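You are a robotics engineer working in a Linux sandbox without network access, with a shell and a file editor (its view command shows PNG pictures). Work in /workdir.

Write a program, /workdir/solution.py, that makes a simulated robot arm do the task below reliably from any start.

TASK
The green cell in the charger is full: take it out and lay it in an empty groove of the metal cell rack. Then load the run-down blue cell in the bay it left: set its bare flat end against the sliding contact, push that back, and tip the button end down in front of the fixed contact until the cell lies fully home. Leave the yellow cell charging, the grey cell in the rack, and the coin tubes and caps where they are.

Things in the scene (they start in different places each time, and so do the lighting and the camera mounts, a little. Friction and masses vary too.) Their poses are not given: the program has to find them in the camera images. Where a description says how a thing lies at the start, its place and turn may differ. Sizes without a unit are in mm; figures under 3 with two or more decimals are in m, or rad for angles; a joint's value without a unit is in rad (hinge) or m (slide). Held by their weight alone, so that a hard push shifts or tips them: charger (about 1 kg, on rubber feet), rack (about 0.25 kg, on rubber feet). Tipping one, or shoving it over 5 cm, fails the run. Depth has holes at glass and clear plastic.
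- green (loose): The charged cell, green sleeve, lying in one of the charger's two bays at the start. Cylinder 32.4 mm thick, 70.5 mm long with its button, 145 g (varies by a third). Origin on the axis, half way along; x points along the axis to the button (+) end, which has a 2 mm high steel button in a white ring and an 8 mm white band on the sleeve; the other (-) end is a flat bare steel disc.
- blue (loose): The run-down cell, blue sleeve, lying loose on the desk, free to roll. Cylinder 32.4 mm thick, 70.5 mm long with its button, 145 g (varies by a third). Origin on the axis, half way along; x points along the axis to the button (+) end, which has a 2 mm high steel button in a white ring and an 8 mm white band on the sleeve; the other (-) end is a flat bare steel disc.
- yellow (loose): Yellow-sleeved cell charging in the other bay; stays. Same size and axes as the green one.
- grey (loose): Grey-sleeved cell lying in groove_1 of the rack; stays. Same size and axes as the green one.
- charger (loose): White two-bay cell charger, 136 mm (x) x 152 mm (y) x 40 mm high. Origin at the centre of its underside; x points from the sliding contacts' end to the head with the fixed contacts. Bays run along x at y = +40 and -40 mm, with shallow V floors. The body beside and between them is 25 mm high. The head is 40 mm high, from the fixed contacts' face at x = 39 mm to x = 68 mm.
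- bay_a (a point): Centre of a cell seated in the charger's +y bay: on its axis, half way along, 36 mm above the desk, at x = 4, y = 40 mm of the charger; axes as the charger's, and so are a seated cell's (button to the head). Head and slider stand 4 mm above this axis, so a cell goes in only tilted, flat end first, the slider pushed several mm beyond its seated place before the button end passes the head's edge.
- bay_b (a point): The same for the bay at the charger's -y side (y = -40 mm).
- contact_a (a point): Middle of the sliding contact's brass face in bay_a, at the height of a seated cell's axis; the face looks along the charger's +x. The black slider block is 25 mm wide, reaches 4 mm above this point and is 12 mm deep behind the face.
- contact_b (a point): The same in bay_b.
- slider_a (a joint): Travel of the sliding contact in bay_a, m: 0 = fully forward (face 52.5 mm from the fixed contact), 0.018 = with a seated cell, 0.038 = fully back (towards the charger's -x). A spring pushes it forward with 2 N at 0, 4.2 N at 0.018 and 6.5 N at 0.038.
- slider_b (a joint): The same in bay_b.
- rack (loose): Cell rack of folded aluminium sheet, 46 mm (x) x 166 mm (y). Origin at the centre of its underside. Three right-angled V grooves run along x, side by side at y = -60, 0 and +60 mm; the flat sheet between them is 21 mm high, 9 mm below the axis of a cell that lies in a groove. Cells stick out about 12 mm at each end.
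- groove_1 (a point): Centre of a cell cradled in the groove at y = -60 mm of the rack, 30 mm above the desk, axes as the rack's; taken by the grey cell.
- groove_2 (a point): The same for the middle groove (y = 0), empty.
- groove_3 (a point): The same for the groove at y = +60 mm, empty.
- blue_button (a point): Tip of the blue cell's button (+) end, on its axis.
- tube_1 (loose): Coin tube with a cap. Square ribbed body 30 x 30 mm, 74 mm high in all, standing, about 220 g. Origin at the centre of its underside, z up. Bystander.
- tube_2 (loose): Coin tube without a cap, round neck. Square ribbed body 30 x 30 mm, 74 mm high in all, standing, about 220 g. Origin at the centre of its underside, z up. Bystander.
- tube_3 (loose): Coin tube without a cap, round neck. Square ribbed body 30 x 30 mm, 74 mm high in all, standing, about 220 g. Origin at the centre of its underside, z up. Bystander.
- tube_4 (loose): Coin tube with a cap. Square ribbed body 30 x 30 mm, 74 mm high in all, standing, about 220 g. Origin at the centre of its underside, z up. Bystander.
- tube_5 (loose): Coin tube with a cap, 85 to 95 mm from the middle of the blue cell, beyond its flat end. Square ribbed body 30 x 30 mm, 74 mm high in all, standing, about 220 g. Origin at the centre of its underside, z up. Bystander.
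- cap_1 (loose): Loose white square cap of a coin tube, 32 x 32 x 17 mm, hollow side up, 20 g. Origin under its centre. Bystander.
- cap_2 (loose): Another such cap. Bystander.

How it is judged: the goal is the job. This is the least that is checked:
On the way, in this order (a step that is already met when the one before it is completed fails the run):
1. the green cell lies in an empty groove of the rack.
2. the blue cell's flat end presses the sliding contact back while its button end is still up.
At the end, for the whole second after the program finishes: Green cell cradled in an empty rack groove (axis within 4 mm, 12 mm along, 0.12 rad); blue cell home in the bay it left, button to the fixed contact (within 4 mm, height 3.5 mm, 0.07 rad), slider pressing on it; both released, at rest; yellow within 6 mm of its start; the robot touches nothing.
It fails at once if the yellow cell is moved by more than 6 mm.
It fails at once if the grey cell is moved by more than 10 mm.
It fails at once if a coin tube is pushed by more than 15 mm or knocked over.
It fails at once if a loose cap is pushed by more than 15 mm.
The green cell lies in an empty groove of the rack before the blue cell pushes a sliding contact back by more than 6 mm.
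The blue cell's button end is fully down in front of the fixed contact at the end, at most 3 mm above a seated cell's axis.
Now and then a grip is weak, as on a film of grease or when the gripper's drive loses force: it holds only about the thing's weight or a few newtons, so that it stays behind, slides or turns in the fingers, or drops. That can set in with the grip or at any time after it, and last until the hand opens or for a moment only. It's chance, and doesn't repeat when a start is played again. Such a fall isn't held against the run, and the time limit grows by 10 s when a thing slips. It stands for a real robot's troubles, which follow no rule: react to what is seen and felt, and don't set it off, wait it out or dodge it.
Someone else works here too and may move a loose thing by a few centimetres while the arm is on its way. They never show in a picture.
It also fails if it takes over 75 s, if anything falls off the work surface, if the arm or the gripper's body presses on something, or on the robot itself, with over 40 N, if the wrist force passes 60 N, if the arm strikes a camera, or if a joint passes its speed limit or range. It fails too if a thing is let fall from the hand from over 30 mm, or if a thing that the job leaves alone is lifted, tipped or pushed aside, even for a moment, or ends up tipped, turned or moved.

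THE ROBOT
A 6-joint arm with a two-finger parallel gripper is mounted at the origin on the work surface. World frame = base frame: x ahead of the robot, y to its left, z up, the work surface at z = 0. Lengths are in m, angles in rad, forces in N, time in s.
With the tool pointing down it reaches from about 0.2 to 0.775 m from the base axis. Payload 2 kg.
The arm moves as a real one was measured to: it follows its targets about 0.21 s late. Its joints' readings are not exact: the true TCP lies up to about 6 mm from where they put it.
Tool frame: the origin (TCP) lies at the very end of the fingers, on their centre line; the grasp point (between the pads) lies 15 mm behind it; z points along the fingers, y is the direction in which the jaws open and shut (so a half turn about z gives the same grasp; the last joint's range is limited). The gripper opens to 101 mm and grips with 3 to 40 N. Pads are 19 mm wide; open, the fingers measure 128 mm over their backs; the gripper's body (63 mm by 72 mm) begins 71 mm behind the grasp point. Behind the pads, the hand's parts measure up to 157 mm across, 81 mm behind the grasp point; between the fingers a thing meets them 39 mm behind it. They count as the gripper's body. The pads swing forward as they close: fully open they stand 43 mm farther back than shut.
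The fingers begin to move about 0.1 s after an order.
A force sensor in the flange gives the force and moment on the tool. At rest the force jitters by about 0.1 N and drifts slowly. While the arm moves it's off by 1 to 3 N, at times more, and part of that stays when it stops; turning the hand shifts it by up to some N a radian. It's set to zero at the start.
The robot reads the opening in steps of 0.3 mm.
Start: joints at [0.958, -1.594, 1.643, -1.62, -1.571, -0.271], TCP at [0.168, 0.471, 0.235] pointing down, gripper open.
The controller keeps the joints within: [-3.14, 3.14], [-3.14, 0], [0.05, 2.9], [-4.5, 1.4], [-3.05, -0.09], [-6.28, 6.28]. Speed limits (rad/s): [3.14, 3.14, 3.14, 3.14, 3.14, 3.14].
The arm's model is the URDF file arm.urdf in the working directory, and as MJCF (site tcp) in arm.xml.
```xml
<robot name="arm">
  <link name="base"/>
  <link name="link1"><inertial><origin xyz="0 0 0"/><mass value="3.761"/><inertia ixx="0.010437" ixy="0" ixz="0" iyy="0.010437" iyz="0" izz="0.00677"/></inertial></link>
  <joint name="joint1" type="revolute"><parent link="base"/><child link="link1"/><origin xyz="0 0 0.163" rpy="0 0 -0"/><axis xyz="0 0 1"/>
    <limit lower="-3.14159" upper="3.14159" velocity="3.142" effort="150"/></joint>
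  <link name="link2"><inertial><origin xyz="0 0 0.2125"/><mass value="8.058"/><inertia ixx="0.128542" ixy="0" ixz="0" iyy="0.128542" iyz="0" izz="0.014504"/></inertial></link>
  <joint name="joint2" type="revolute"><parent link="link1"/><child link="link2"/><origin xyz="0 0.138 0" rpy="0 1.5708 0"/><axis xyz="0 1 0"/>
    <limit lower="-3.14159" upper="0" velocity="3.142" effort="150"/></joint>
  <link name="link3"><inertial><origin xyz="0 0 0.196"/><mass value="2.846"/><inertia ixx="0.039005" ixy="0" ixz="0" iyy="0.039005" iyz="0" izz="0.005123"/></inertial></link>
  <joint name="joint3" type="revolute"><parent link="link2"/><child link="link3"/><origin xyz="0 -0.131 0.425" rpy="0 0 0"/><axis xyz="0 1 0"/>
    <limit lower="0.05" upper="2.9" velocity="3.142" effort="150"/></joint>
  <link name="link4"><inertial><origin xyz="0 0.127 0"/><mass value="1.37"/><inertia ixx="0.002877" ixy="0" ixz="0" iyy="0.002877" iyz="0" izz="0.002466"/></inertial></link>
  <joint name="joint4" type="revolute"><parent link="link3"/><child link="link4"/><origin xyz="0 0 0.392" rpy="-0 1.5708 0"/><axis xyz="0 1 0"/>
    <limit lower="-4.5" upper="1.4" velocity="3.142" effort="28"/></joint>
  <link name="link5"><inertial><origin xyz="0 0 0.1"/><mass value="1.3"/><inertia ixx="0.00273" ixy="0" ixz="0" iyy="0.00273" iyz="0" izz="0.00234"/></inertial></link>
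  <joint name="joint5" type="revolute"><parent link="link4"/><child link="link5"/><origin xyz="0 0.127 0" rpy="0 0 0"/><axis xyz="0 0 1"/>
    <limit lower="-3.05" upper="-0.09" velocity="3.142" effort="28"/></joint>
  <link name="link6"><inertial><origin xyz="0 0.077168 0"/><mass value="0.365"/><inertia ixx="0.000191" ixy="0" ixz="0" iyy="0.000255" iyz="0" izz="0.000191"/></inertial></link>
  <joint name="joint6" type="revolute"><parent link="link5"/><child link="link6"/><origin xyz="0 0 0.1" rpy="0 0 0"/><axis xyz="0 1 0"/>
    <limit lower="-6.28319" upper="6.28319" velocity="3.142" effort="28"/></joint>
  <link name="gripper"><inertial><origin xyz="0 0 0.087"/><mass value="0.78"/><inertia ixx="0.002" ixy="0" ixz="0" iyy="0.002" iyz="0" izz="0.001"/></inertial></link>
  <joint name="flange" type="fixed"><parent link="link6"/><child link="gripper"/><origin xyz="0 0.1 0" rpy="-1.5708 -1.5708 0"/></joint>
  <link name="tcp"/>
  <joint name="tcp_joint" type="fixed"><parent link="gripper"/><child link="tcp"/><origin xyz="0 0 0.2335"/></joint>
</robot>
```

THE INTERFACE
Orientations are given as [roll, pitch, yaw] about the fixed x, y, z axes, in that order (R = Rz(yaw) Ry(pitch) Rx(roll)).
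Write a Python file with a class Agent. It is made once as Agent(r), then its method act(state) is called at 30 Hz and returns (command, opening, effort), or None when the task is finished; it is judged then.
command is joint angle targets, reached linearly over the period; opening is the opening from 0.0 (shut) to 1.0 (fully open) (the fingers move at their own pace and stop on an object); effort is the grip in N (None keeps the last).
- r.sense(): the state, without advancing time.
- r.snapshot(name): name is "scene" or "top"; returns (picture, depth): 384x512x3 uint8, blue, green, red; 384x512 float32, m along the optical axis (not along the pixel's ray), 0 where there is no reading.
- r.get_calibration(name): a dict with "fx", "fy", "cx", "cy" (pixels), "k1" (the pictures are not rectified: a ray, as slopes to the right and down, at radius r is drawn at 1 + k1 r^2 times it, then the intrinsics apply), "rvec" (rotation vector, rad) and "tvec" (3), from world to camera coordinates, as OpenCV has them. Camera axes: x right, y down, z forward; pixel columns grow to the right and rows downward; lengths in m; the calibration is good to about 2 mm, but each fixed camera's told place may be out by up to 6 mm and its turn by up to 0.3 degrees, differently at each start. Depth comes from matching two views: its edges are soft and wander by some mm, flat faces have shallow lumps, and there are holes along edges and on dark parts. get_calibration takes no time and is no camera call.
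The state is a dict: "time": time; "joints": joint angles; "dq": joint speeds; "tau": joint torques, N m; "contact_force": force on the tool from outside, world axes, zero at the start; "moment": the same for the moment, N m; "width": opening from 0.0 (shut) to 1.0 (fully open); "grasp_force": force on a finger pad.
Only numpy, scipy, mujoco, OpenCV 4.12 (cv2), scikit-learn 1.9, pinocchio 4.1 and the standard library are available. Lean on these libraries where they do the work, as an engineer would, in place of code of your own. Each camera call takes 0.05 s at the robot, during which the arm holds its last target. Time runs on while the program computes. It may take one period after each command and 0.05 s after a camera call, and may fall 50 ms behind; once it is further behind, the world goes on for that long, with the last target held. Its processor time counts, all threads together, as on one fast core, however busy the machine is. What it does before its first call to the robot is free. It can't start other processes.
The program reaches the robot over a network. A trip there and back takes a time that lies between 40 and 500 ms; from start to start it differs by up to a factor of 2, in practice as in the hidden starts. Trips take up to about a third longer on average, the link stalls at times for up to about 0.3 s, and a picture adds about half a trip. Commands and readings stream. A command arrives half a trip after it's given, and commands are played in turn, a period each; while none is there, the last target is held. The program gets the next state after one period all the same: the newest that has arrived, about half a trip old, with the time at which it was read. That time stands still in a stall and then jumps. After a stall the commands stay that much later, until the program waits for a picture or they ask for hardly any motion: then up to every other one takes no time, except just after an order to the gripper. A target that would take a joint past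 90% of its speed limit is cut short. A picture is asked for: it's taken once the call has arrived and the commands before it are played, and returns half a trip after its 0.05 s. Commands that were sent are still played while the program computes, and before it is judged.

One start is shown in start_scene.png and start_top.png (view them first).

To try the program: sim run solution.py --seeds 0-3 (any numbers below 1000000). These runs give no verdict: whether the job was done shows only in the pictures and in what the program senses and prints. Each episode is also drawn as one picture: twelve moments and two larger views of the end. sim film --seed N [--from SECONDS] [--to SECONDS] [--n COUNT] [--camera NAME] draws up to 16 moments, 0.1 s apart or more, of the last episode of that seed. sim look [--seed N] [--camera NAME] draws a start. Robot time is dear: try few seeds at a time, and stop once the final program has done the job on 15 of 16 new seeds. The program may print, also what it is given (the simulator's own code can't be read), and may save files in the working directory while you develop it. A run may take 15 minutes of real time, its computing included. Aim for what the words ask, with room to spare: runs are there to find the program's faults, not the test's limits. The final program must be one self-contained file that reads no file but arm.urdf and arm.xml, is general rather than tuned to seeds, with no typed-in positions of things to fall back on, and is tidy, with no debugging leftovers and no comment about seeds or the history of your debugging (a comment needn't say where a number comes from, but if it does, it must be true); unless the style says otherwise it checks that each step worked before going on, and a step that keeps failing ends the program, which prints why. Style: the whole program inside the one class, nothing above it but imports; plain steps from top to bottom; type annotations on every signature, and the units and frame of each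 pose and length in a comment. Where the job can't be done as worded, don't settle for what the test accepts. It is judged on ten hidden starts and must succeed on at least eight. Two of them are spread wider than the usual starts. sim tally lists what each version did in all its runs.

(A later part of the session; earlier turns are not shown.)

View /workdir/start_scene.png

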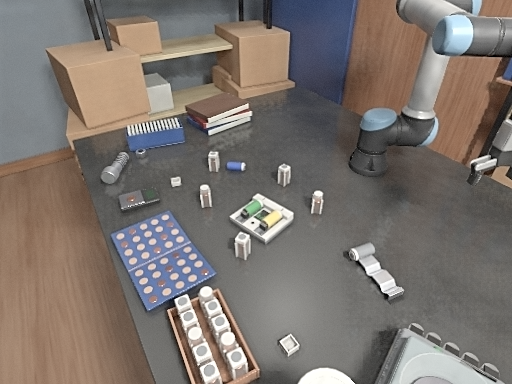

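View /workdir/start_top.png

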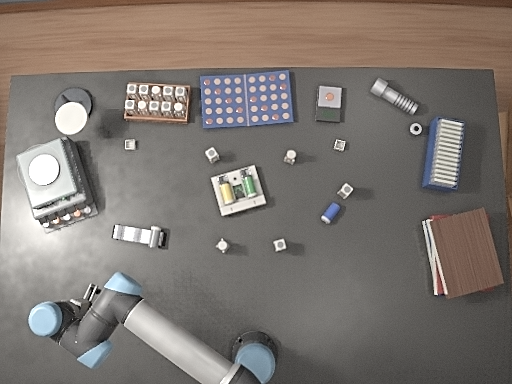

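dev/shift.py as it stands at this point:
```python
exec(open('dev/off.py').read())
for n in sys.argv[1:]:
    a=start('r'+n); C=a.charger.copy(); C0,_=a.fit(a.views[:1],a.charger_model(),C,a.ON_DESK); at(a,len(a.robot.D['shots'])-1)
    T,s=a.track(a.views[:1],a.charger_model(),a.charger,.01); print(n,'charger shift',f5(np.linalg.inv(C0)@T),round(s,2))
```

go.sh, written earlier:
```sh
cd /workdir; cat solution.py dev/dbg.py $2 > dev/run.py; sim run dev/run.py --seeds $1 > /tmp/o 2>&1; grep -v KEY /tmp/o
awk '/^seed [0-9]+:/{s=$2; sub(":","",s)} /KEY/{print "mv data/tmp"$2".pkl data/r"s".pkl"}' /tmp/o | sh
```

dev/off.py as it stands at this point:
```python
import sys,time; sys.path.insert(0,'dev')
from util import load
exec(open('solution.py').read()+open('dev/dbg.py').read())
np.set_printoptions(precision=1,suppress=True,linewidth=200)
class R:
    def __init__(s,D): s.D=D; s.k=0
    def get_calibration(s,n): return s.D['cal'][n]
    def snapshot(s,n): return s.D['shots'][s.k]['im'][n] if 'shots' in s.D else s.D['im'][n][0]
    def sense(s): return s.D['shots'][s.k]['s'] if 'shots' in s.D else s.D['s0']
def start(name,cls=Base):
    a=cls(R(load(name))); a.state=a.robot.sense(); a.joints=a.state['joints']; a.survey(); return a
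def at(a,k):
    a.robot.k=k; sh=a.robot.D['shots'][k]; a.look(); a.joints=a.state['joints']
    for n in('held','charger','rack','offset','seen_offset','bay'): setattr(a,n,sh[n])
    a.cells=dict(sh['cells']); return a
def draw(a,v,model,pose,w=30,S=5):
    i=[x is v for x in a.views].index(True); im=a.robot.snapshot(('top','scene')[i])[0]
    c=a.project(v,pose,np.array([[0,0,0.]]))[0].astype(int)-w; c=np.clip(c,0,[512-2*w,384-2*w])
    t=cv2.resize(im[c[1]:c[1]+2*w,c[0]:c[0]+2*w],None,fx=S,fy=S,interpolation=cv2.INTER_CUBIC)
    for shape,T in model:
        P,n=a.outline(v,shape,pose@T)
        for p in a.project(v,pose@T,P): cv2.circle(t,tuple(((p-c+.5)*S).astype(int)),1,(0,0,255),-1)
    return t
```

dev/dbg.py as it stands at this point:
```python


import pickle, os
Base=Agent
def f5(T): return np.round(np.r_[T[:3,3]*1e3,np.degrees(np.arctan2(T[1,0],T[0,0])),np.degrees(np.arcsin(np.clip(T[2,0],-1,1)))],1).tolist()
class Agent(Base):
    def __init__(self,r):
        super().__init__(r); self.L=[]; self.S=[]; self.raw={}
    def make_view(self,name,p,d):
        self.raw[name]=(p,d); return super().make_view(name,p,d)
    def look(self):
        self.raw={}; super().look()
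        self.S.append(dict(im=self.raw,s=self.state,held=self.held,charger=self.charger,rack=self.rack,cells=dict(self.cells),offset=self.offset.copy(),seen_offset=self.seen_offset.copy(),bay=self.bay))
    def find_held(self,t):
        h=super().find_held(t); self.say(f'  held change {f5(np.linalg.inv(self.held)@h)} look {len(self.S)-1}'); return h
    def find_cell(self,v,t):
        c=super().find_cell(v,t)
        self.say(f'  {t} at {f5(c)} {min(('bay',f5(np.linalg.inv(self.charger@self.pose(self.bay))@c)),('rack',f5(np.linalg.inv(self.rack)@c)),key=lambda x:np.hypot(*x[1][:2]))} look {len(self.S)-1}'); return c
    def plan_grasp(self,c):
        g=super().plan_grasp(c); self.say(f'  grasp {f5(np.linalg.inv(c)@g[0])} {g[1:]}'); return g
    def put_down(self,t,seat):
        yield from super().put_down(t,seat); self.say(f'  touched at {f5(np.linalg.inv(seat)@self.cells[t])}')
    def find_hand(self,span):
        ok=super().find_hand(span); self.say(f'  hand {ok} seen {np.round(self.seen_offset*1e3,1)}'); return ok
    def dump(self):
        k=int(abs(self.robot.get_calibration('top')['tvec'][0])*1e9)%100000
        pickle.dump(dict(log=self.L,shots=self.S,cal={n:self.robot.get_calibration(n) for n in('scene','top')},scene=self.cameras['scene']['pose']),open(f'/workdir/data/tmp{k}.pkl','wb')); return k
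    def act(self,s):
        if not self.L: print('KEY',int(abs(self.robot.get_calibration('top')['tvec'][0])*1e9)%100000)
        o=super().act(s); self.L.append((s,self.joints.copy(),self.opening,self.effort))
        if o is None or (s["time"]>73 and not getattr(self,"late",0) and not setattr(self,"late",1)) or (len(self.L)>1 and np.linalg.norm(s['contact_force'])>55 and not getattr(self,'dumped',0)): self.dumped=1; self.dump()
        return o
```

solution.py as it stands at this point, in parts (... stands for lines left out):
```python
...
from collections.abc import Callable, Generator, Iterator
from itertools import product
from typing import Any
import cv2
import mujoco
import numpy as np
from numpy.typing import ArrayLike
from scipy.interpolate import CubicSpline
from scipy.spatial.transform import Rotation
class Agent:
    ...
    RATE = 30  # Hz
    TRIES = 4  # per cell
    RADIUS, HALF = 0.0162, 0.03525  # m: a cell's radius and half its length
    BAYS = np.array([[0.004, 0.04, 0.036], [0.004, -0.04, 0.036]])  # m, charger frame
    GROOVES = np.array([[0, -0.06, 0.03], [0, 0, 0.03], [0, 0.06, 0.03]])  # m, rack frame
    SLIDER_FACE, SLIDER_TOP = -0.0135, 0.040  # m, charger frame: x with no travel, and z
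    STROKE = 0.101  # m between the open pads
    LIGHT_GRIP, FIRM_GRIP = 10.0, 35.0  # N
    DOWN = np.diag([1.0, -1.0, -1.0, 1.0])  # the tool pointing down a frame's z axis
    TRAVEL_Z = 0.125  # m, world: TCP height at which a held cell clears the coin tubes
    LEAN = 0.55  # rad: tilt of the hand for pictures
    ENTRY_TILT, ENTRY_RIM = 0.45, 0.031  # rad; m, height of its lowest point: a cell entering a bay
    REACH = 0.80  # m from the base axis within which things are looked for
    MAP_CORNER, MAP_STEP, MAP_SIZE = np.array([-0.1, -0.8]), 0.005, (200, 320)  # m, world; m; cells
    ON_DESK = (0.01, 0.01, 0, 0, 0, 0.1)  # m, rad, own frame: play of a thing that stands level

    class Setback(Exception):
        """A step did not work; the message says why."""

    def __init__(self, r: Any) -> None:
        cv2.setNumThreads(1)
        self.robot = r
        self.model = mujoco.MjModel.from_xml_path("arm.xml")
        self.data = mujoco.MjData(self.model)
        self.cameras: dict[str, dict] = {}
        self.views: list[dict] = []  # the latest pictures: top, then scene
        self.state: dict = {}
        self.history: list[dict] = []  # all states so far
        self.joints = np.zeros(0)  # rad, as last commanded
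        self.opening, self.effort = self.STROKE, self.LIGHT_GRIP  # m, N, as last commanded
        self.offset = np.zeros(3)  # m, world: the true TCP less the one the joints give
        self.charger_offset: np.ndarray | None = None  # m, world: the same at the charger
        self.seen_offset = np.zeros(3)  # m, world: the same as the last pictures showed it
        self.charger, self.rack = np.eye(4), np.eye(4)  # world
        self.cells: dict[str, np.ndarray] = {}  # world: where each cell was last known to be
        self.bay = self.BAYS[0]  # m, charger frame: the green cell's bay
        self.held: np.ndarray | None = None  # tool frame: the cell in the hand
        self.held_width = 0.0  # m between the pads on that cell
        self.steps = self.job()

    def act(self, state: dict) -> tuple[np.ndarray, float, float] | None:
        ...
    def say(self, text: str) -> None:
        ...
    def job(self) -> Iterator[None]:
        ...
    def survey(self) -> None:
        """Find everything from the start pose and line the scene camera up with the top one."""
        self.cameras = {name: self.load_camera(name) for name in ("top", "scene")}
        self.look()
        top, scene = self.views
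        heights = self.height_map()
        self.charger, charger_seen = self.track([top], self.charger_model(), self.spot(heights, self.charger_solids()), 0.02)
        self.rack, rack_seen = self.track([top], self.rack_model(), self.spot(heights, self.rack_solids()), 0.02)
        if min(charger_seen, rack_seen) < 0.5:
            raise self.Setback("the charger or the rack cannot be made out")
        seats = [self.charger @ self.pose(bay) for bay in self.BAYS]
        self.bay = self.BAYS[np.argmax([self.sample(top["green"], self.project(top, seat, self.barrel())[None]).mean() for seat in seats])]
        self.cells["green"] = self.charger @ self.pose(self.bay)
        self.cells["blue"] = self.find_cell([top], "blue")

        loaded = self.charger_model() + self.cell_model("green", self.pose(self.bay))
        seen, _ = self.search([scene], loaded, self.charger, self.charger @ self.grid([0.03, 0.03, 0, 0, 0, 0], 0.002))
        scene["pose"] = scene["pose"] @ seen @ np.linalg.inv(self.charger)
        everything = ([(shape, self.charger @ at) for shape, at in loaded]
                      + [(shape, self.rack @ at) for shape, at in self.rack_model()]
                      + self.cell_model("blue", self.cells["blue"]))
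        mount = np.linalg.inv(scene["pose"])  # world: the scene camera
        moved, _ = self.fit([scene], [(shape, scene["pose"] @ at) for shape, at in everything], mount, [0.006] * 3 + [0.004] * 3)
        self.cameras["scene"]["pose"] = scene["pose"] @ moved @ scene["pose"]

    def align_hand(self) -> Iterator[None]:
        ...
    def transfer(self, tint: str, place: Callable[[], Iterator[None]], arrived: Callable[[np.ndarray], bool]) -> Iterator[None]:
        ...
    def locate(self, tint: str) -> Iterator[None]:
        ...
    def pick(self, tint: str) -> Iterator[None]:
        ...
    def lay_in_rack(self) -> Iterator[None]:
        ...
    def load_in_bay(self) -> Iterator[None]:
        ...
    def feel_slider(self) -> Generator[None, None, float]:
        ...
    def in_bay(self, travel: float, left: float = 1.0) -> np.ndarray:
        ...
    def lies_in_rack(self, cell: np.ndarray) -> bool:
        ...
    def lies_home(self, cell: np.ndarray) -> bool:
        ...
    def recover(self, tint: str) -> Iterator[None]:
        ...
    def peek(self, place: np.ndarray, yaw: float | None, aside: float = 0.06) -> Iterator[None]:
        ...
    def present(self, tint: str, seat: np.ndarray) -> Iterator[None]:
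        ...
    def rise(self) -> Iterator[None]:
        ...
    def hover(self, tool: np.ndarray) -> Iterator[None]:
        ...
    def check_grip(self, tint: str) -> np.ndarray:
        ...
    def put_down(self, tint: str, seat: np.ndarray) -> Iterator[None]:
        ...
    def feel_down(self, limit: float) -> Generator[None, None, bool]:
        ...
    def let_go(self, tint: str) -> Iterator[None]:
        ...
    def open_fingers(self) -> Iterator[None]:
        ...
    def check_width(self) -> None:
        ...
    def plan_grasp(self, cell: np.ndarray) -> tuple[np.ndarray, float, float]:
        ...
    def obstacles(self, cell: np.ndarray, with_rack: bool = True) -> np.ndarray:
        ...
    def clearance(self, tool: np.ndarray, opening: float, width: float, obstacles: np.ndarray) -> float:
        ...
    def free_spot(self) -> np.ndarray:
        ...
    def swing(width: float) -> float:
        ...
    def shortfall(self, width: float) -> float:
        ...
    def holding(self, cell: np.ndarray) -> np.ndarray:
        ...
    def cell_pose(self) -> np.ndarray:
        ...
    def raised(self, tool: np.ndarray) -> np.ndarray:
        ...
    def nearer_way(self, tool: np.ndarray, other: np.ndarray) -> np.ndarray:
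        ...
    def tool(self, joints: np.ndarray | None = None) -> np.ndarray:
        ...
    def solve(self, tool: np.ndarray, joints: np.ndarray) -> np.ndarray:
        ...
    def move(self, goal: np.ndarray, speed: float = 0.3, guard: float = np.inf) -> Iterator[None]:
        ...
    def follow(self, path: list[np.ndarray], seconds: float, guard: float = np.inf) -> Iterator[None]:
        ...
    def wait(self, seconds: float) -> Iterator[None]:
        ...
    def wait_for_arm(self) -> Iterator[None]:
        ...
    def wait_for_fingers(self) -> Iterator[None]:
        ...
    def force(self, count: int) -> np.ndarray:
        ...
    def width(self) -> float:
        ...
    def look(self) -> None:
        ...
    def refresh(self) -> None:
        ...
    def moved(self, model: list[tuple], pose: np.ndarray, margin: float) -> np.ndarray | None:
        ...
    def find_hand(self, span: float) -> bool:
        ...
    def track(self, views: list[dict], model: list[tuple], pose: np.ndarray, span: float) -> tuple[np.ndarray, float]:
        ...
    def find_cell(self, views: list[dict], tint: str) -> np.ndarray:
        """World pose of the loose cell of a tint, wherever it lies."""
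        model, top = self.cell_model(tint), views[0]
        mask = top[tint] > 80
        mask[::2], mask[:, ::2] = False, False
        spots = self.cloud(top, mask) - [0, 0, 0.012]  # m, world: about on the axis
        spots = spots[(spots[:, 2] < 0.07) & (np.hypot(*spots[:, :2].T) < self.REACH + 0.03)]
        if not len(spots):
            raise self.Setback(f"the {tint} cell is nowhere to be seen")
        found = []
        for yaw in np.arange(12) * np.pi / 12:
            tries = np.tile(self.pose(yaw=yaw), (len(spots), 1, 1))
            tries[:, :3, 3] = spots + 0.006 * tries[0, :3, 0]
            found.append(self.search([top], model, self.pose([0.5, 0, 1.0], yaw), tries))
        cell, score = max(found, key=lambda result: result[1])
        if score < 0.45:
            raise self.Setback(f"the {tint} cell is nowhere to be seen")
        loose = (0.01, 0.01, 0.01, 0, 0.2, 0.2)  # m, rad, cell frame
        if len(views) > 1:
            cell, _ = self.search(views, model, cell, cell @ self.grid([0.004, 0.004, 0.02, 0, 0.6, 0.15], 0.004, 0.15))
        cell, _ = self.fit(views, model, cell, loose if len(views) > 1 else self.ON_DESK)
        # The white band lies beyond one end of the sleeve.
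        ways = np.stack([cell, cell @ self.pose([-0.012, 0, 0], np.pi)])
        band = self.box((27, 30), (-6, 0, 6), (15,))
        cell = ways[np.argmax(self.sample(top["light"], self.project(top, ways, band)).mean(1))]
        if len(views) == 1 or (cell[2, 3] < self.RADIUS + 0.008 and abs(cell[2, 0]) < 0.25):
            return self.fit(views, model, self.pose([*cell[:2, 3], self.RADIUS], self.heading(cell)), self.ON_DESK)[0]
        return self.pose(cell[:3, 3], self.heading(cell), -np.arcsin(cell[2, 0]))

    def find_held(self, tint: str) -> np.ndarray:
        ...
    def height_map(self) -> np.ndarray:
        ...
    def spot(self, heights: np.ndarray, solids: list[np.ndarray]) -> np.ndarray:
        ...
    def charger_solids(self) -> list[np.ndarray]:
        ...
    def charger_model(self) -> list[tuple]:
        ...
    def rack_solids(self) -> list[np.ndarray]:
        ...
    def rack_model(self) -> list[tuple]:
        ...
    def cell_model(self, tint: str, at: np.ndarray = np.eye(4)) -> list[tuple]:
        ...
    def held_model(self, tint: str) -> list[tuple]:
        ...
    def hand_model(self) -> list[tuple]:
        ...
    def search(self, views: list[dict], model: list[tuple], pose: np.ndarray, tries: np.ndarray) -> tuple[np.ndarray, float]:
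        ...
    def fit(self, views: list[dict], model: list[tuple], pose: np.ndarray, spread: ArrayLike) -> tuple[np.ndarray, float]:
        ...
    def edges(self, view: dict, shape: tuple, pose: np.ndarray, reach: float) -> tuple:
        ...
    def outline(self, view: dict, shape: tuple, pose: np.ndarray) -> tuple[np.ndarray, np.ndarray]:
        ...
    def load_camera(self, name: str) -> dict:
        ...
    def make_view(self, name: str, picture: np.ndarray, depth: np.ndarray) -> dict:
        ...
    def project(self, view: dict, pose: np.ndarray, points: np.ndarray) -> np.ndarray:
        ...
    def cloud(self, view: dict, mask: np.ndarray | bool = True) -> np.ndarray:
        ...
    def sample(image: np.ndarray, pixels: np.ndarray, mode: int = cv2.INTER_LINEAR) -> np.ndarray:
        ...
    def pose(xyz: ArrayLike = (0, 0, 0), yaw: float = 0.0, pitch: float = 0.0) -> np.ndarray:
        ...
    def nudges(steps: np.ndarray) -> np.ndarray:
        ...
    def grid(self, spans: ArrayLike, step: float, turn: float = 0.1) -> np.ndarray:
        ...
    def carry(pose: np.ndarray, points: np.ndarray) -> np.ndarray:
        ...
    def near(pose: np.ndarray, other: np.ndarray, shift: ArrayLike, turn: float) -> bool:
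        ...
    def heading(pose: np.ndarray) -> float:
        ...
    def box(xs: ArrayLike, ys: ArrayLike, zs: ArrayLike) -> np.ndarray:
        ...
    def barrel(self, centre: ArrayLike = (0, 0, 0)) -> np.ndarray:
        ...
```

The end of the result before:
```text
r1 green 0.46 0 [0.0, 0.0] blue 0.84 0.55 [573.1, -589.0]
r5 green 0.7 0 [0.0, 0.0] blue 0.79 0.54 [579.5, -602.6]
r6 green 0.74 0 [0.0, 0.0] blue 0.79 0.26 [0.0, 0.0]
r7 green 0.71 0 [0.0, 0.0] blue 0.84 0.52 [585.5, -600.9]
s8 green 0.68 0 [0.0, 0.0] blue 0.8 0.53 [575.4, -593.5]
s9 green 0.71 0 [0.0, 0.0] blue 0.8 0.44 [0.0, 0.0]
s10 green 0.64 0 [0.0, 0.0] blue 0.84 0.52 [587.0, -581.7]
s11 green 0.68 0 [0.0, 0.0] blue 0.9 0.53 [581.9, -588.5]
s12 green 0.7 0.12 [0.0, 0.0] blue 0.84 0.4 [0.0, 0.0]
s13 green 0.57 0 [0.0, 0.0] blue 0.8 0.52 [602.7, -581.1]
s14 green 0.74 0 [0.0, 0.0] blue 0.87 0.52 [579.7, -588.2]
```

```bash
cd /workdir; python - <<'E'
s=open('solution.py').read()
def rep(a,b):
    global s
    assert a in s,a
    s=s.replace(a,b)
rep('''        mask = top[tint] > 80
''','''        mask = (top[tint] > self.TINTED) & ~self.backdrop.get(tint, np.False_)
''')
rep("score < 0.45","score < 0.3")
rep('''        self.cells["blue"] = self.find_cell([top], "blue")
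''','''        self.cells["blue"] = self.find_cell([top], "blue")
        others = (top["blue"] > 0.7 * self.TINTED).astype(np.uint8)
        cv2.fillConvexPoly(others, cv2.convexHull(self.project(top, self.cells["blue"], 1.5 * self.barrel()).astype(np.int32)), 0)
        self.backdrop["blue"] = others > 0
''')
rep('''        self.state: dict = {}
''','''        self.backdrop: dict[str, np.ndarray] = {}  # top camera: where other things have a cell's tint
        self.state: dict = {}
''')
rep("    REACH = 0.80","    TINTED = 80  # level in a tint image above which a pixel may belong to a cell\n    REACH = 0.80")
open('solution.py','w').write(s)
s=open('dev/dbg.py').read().replace("""self.say(f'  hand {ok} seen {np.round(self.seen_offset*1e3,1)}'); return ok""","""ok or self.say('  HAND NOT SEEN'); return ok""")
open('dev/dbg.py','w').write(s)
E
sh dev/go.sh 6,8,9,10 | grep -v "drawn\|printed"; python dev/shift.py 6 8 9 10
```

```text
seed 6: ran (53.19 s, 1.78 s of it while the program computed)
  peaks (forces smoothed over 0.04 s; joint_speed as a share of its limit): {'wrist_N': 23.13, 'joint_speed': 0.71}
      0.3 s    blue at [453.7, -364.9, 16.2, -76.2, 0.0] ('bay', [94.6, 443.4, -19.8, 109.7, 0.0]) look 0
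      7.0 s  the hand is [-3.5 -2.4 -3.4] mm from where its joints put it
      7.3 s    grasp [0.0, 0.0, -10.4, -0.0, 0.0] (0.058, 0.0324)
     12.7 s    held change [-2.5, -0.0, -2.0, -0.0, 1.5] look 3
     15.2 s    held change [-0.9, -0.0, 1.1, -0.0, 1.2] look 4
     18.5 s    touched at [-0.2, -0.7, -0.2, 0.0, -0.0]
     20.9 s    green at [478.2, 153.5, 32.9, 126.5, 0.2] ('rack', [-0.4, 61.2, 32.9, 0.4, 0.2]) look 5
     20.9 s  the green cell is in place
     23.3 s    blue at [453.8, -363.8, 16.2, -78.6, 0.0] ('bay', [94.7, 442.3, -19.8, 107.3, 0.0]) look 6
     23.3 s    grasp [-0.0, 0.0, -10.4, -180.0, 0.0] (0.058, 0.0324)
     27.9 s  blue cell: it has slipped out of the fingers
     30.8 s    blue at [451.5, -364.1, 16.2, -77.6, 0.0] ('bay', [96.9, 442.8, -19.8, 108.3, 0.0]) look 8
     31.4 s    blue at [451.8, -364.0, 16.2, -78.8, 0.0] ('bay', [96.6, 442.7, -19.8, 107.1, 0.0]) look 9
     31.4 s    grasp [0.0, 0.0, -10.4, -180.0, 0.0] (0.058, 0.0324)
     39.3 s    held change [3.3, -0.0, -1.9, -0.0, 2.5] look 11
     41.2 s    held change [4.0, -0.0, -1.9, -0.0, 3.8] look 12
     43.4 s  the slider was met +7.8 mm from where it was foreseen
     45.3 s    held change [2.5, -0.0, -1.7, -0.0, 0.8] look 13
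     48.8 s    touched at [0.3, -0.4, 1.0, 0.0, 0.0]
     51.1 s    blue at [594.1, 65.8, 36.3, 174.3, -0.4] ('bay', [-0.7, 0.5, 0.3, 0.2, -0.4]) look 14
     51.7 s    blue at [593.8, 66.1, 36.9, 173.3, 1.3] ('bay', [-0.4, 0.3, 0.9, -0.8, 1.3]) look 15
     51.7 s  the blue cell is in place
     51.7 s  done
seed 8: ran (45.49 s, 1.21 s of it while the program computed)
  peaks (forces smoothed over 0.04 s; joint_speed as a share of its limit): {'wrist_N': 20.11, 'joint_speed': 0.74}
      0.3 s    blue at [615.0, -253.3, 16.2, -76.7, 0.0] ('bay', [-54.3, 434.9, -19.8, 90.3, 0.0]) look 0
      6.2 s  the hand is [-3.8 -6.1 -3.2] mm from where its joints put it
      6.6 s    grasp [0.0, 0.0, -10.4, -0.0, 0.0] (0.058, 0.0324)
     14.0 s    held change [-4.6, 0.0, -1.8, -0.0, -1.4] look 3
     16.2 s    held change [-1.1, 0.0, 0.1, 0.0, 2.4] look 4
     19.3 s    touched at [0.1, 0.4, 0.4, 0.0, 0.0]
     21.8 s    green at [383.3, 362.3, 30.2, 37.4, 0.4] ('rack', [-3.0, 61.3, 30.2, 0.1, 0.4]) look 5
     21.8 s  the green cell is in place
     24.7 s    blue at [614.8, -252.9, 16.2, -76.8, 0.0] ('bay', [-54.2, 434.5, -19.8, 90.2, 0.0]) look 6
     24.7 s    grasp [-0.0, 0.0, -10.4, -180.0, 0.0] (0.058, 0.0324)
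     32.1 s    held change [1.2, 0.0, -1.0, -0.0, 0.2] look 8
     33.9 s    held change [2.3, 0.0, 0.2, -0.0, 4.1] look 9
     36.1 s  the slider was met +3.0 mm from where it was foreseen
     38.0 s    held change [3.4, 0.0, 0.5, -0.0, 3.9] look 10
     41.6 s    touched at [0.4, -0.2, 0.7, 0.0, 0.1]
     44.0 s    blue at [465.4, 159.0, 35.6, -166.9, -4.7] ('bay', [-1.4, -0.5, -0.4, 0.0, -4.7]) look 11
     44.0 s  the blue cell is in place
     44.0 s  done
seed 9: ran (46.29 s, 1.15 s of it while the program computed)
  peaks (forces smoothed over 0.04 s; joint_speed as a share of its limit): {'wrist_N': 16.1, 'joint_speed': 0.75}
      0.3 s    blue at [471.6, -359.6, 16.2, 136.7, 0.0] ('bay', [218.9, 371.8, -19.8, -55.5, 0.0]) look 0
      6.8 s  the hand is [ 4.3  0.8 -3.5] mm from where its joints put it
      7.2 s    grasp [-0.0, -0.0, -10.4, 0.0, 0.0] (0.058, 0.0324)
     15.2 s    held change [-1.2, -0.0, -1.3, 0.0, -1.1] look 3
     17.6 s    held change [-0.8, 0.0, -1.5, 0.0, -1.4] look 4
     20.3 s    touched at [0.0, 0.8, 1.6, -0.0, -0.0]
     22.7 s    green at [545.7, 358.2, 31.7, -74.4, -2.1] ('rack', [0.1, 59.9, 31.7, -2.0, -2.1]) look 5
     22.7 s  the green cell is in place
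     25.6 s    blue at [471.4, -359.5, 16.2, 136.9, 0.0] ('bay', [219.0, 371.6, -19.8, -55.3, 0.0]) look 6
     25.6 s    grasp [0.0, 0.0, -10.4, -180.0, 0.0] (0.058, 0.0324)
     33.2 s    held change [-4.8, -0.0, -1.5, 0.0, 0.3] look 8
     35.0 s    held change [-3.5, -0.0, -0.2, 0.0, 1.6] look 9
     37.3 s  the slider was met -3.5 mm from where it was foreseen
     39.0 s    held change [-0.7, -0.0, -0.6, 0.0, 5.6] look 10
     42.4 s    touched at [0.4, 0.0, 1.4, -0.0, 0.1]
     44.9 s    blue at [607.9, 50.6, 36.0, -167.3, -1.5] ('bay', [-1.3, -0.2, 0.0, 0.4, -1.5]) look 11
     44.9 s  the blue cell is in place
     44.9 s  done
seed 10: ran (45.68 s, 1.48 s of it while the program computed)
  peaks (forces smoothed over 0.04 s; joint_speed as a share of its limit): {'wrist_N': 18.94, 'joint_speed': 0.69}
      0.3 s    blue at [479.9, -367.1, 16.2, 93.5, 0.0] ('bay', [-21.0, 524.1, -19.8, -70.2, 0.0]) look 0
      6.9 s  the hand is [-3.4  1.9 -3.5] mm from where its joints put it
      7.3 s    grasp [0.0, -0.0, -10.4, -0.0, 0.0] (0.058, 0.0324)
     12.9 s    held change [0.6, 0.0, -1.0, 0.0, 2.4] look 3
     15.1 s    held change [-2.7, 0.0, -0.6, 0.0, -1.1] look 4
     17.8 s    touched at [-0.2, 0.6, 1.4, -0.0, -0.0]
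     20.2 s    green at [476.4, 293.6, 28.9, -131.3, -0.8] ('rack', [1.2, 59.1, 28.9, -1.0, -0.8]) look 5
     20.2 s  the green cell is in place
     24.5 s    blue at [480.0, -366.4, 16.2, 92.5, 0.0] ('bay', [-20.9, 523.4, -19.8, -71.2, 0.0]) look 6
     24.5 s    grasp [0.0, 0.0, -10.4, -180.0, 0.0] (0.058, 0.0324)
     32.4 s    held change [-3.6, -0.0, -1.0, 0.0, 1.2] look 8
     34.4 s    held change [-3.5, -0.0, -0.7, 0.0, 1.9] look 9
     36.7 s  the slider was met -3.2 mm from where it was foreseen
     38.4 s    held change [-3.4, -0.0, -1.5, 0.0, 1.4] look 10
     41.8 s    touched at [0.5, -0.0, 1.1, 0.0, 0.1]
     44.1 s    blue at [607.1, 141.6, 36.9, 163.0, -0.0] ('bay', [-0.1, 0.1, 0.9, -0.7, -0.0]) look 11
     44.1 s  the blue cell is in place
     44.1 s  done
4 run
6 charger shift [0.3, -0.1, 0.0, -0.4, 0.0] 0.9
8 charger shift [0.3, 0.1, 0.0, -0.0, 0.0] 0.98
9 charger shift [-0.9, -0.6, 0.0, 0.2, 0.0] 0.89
10 charger shift [0.3, -0.1, 0.0, 0.1, 0.0] 0.96
```

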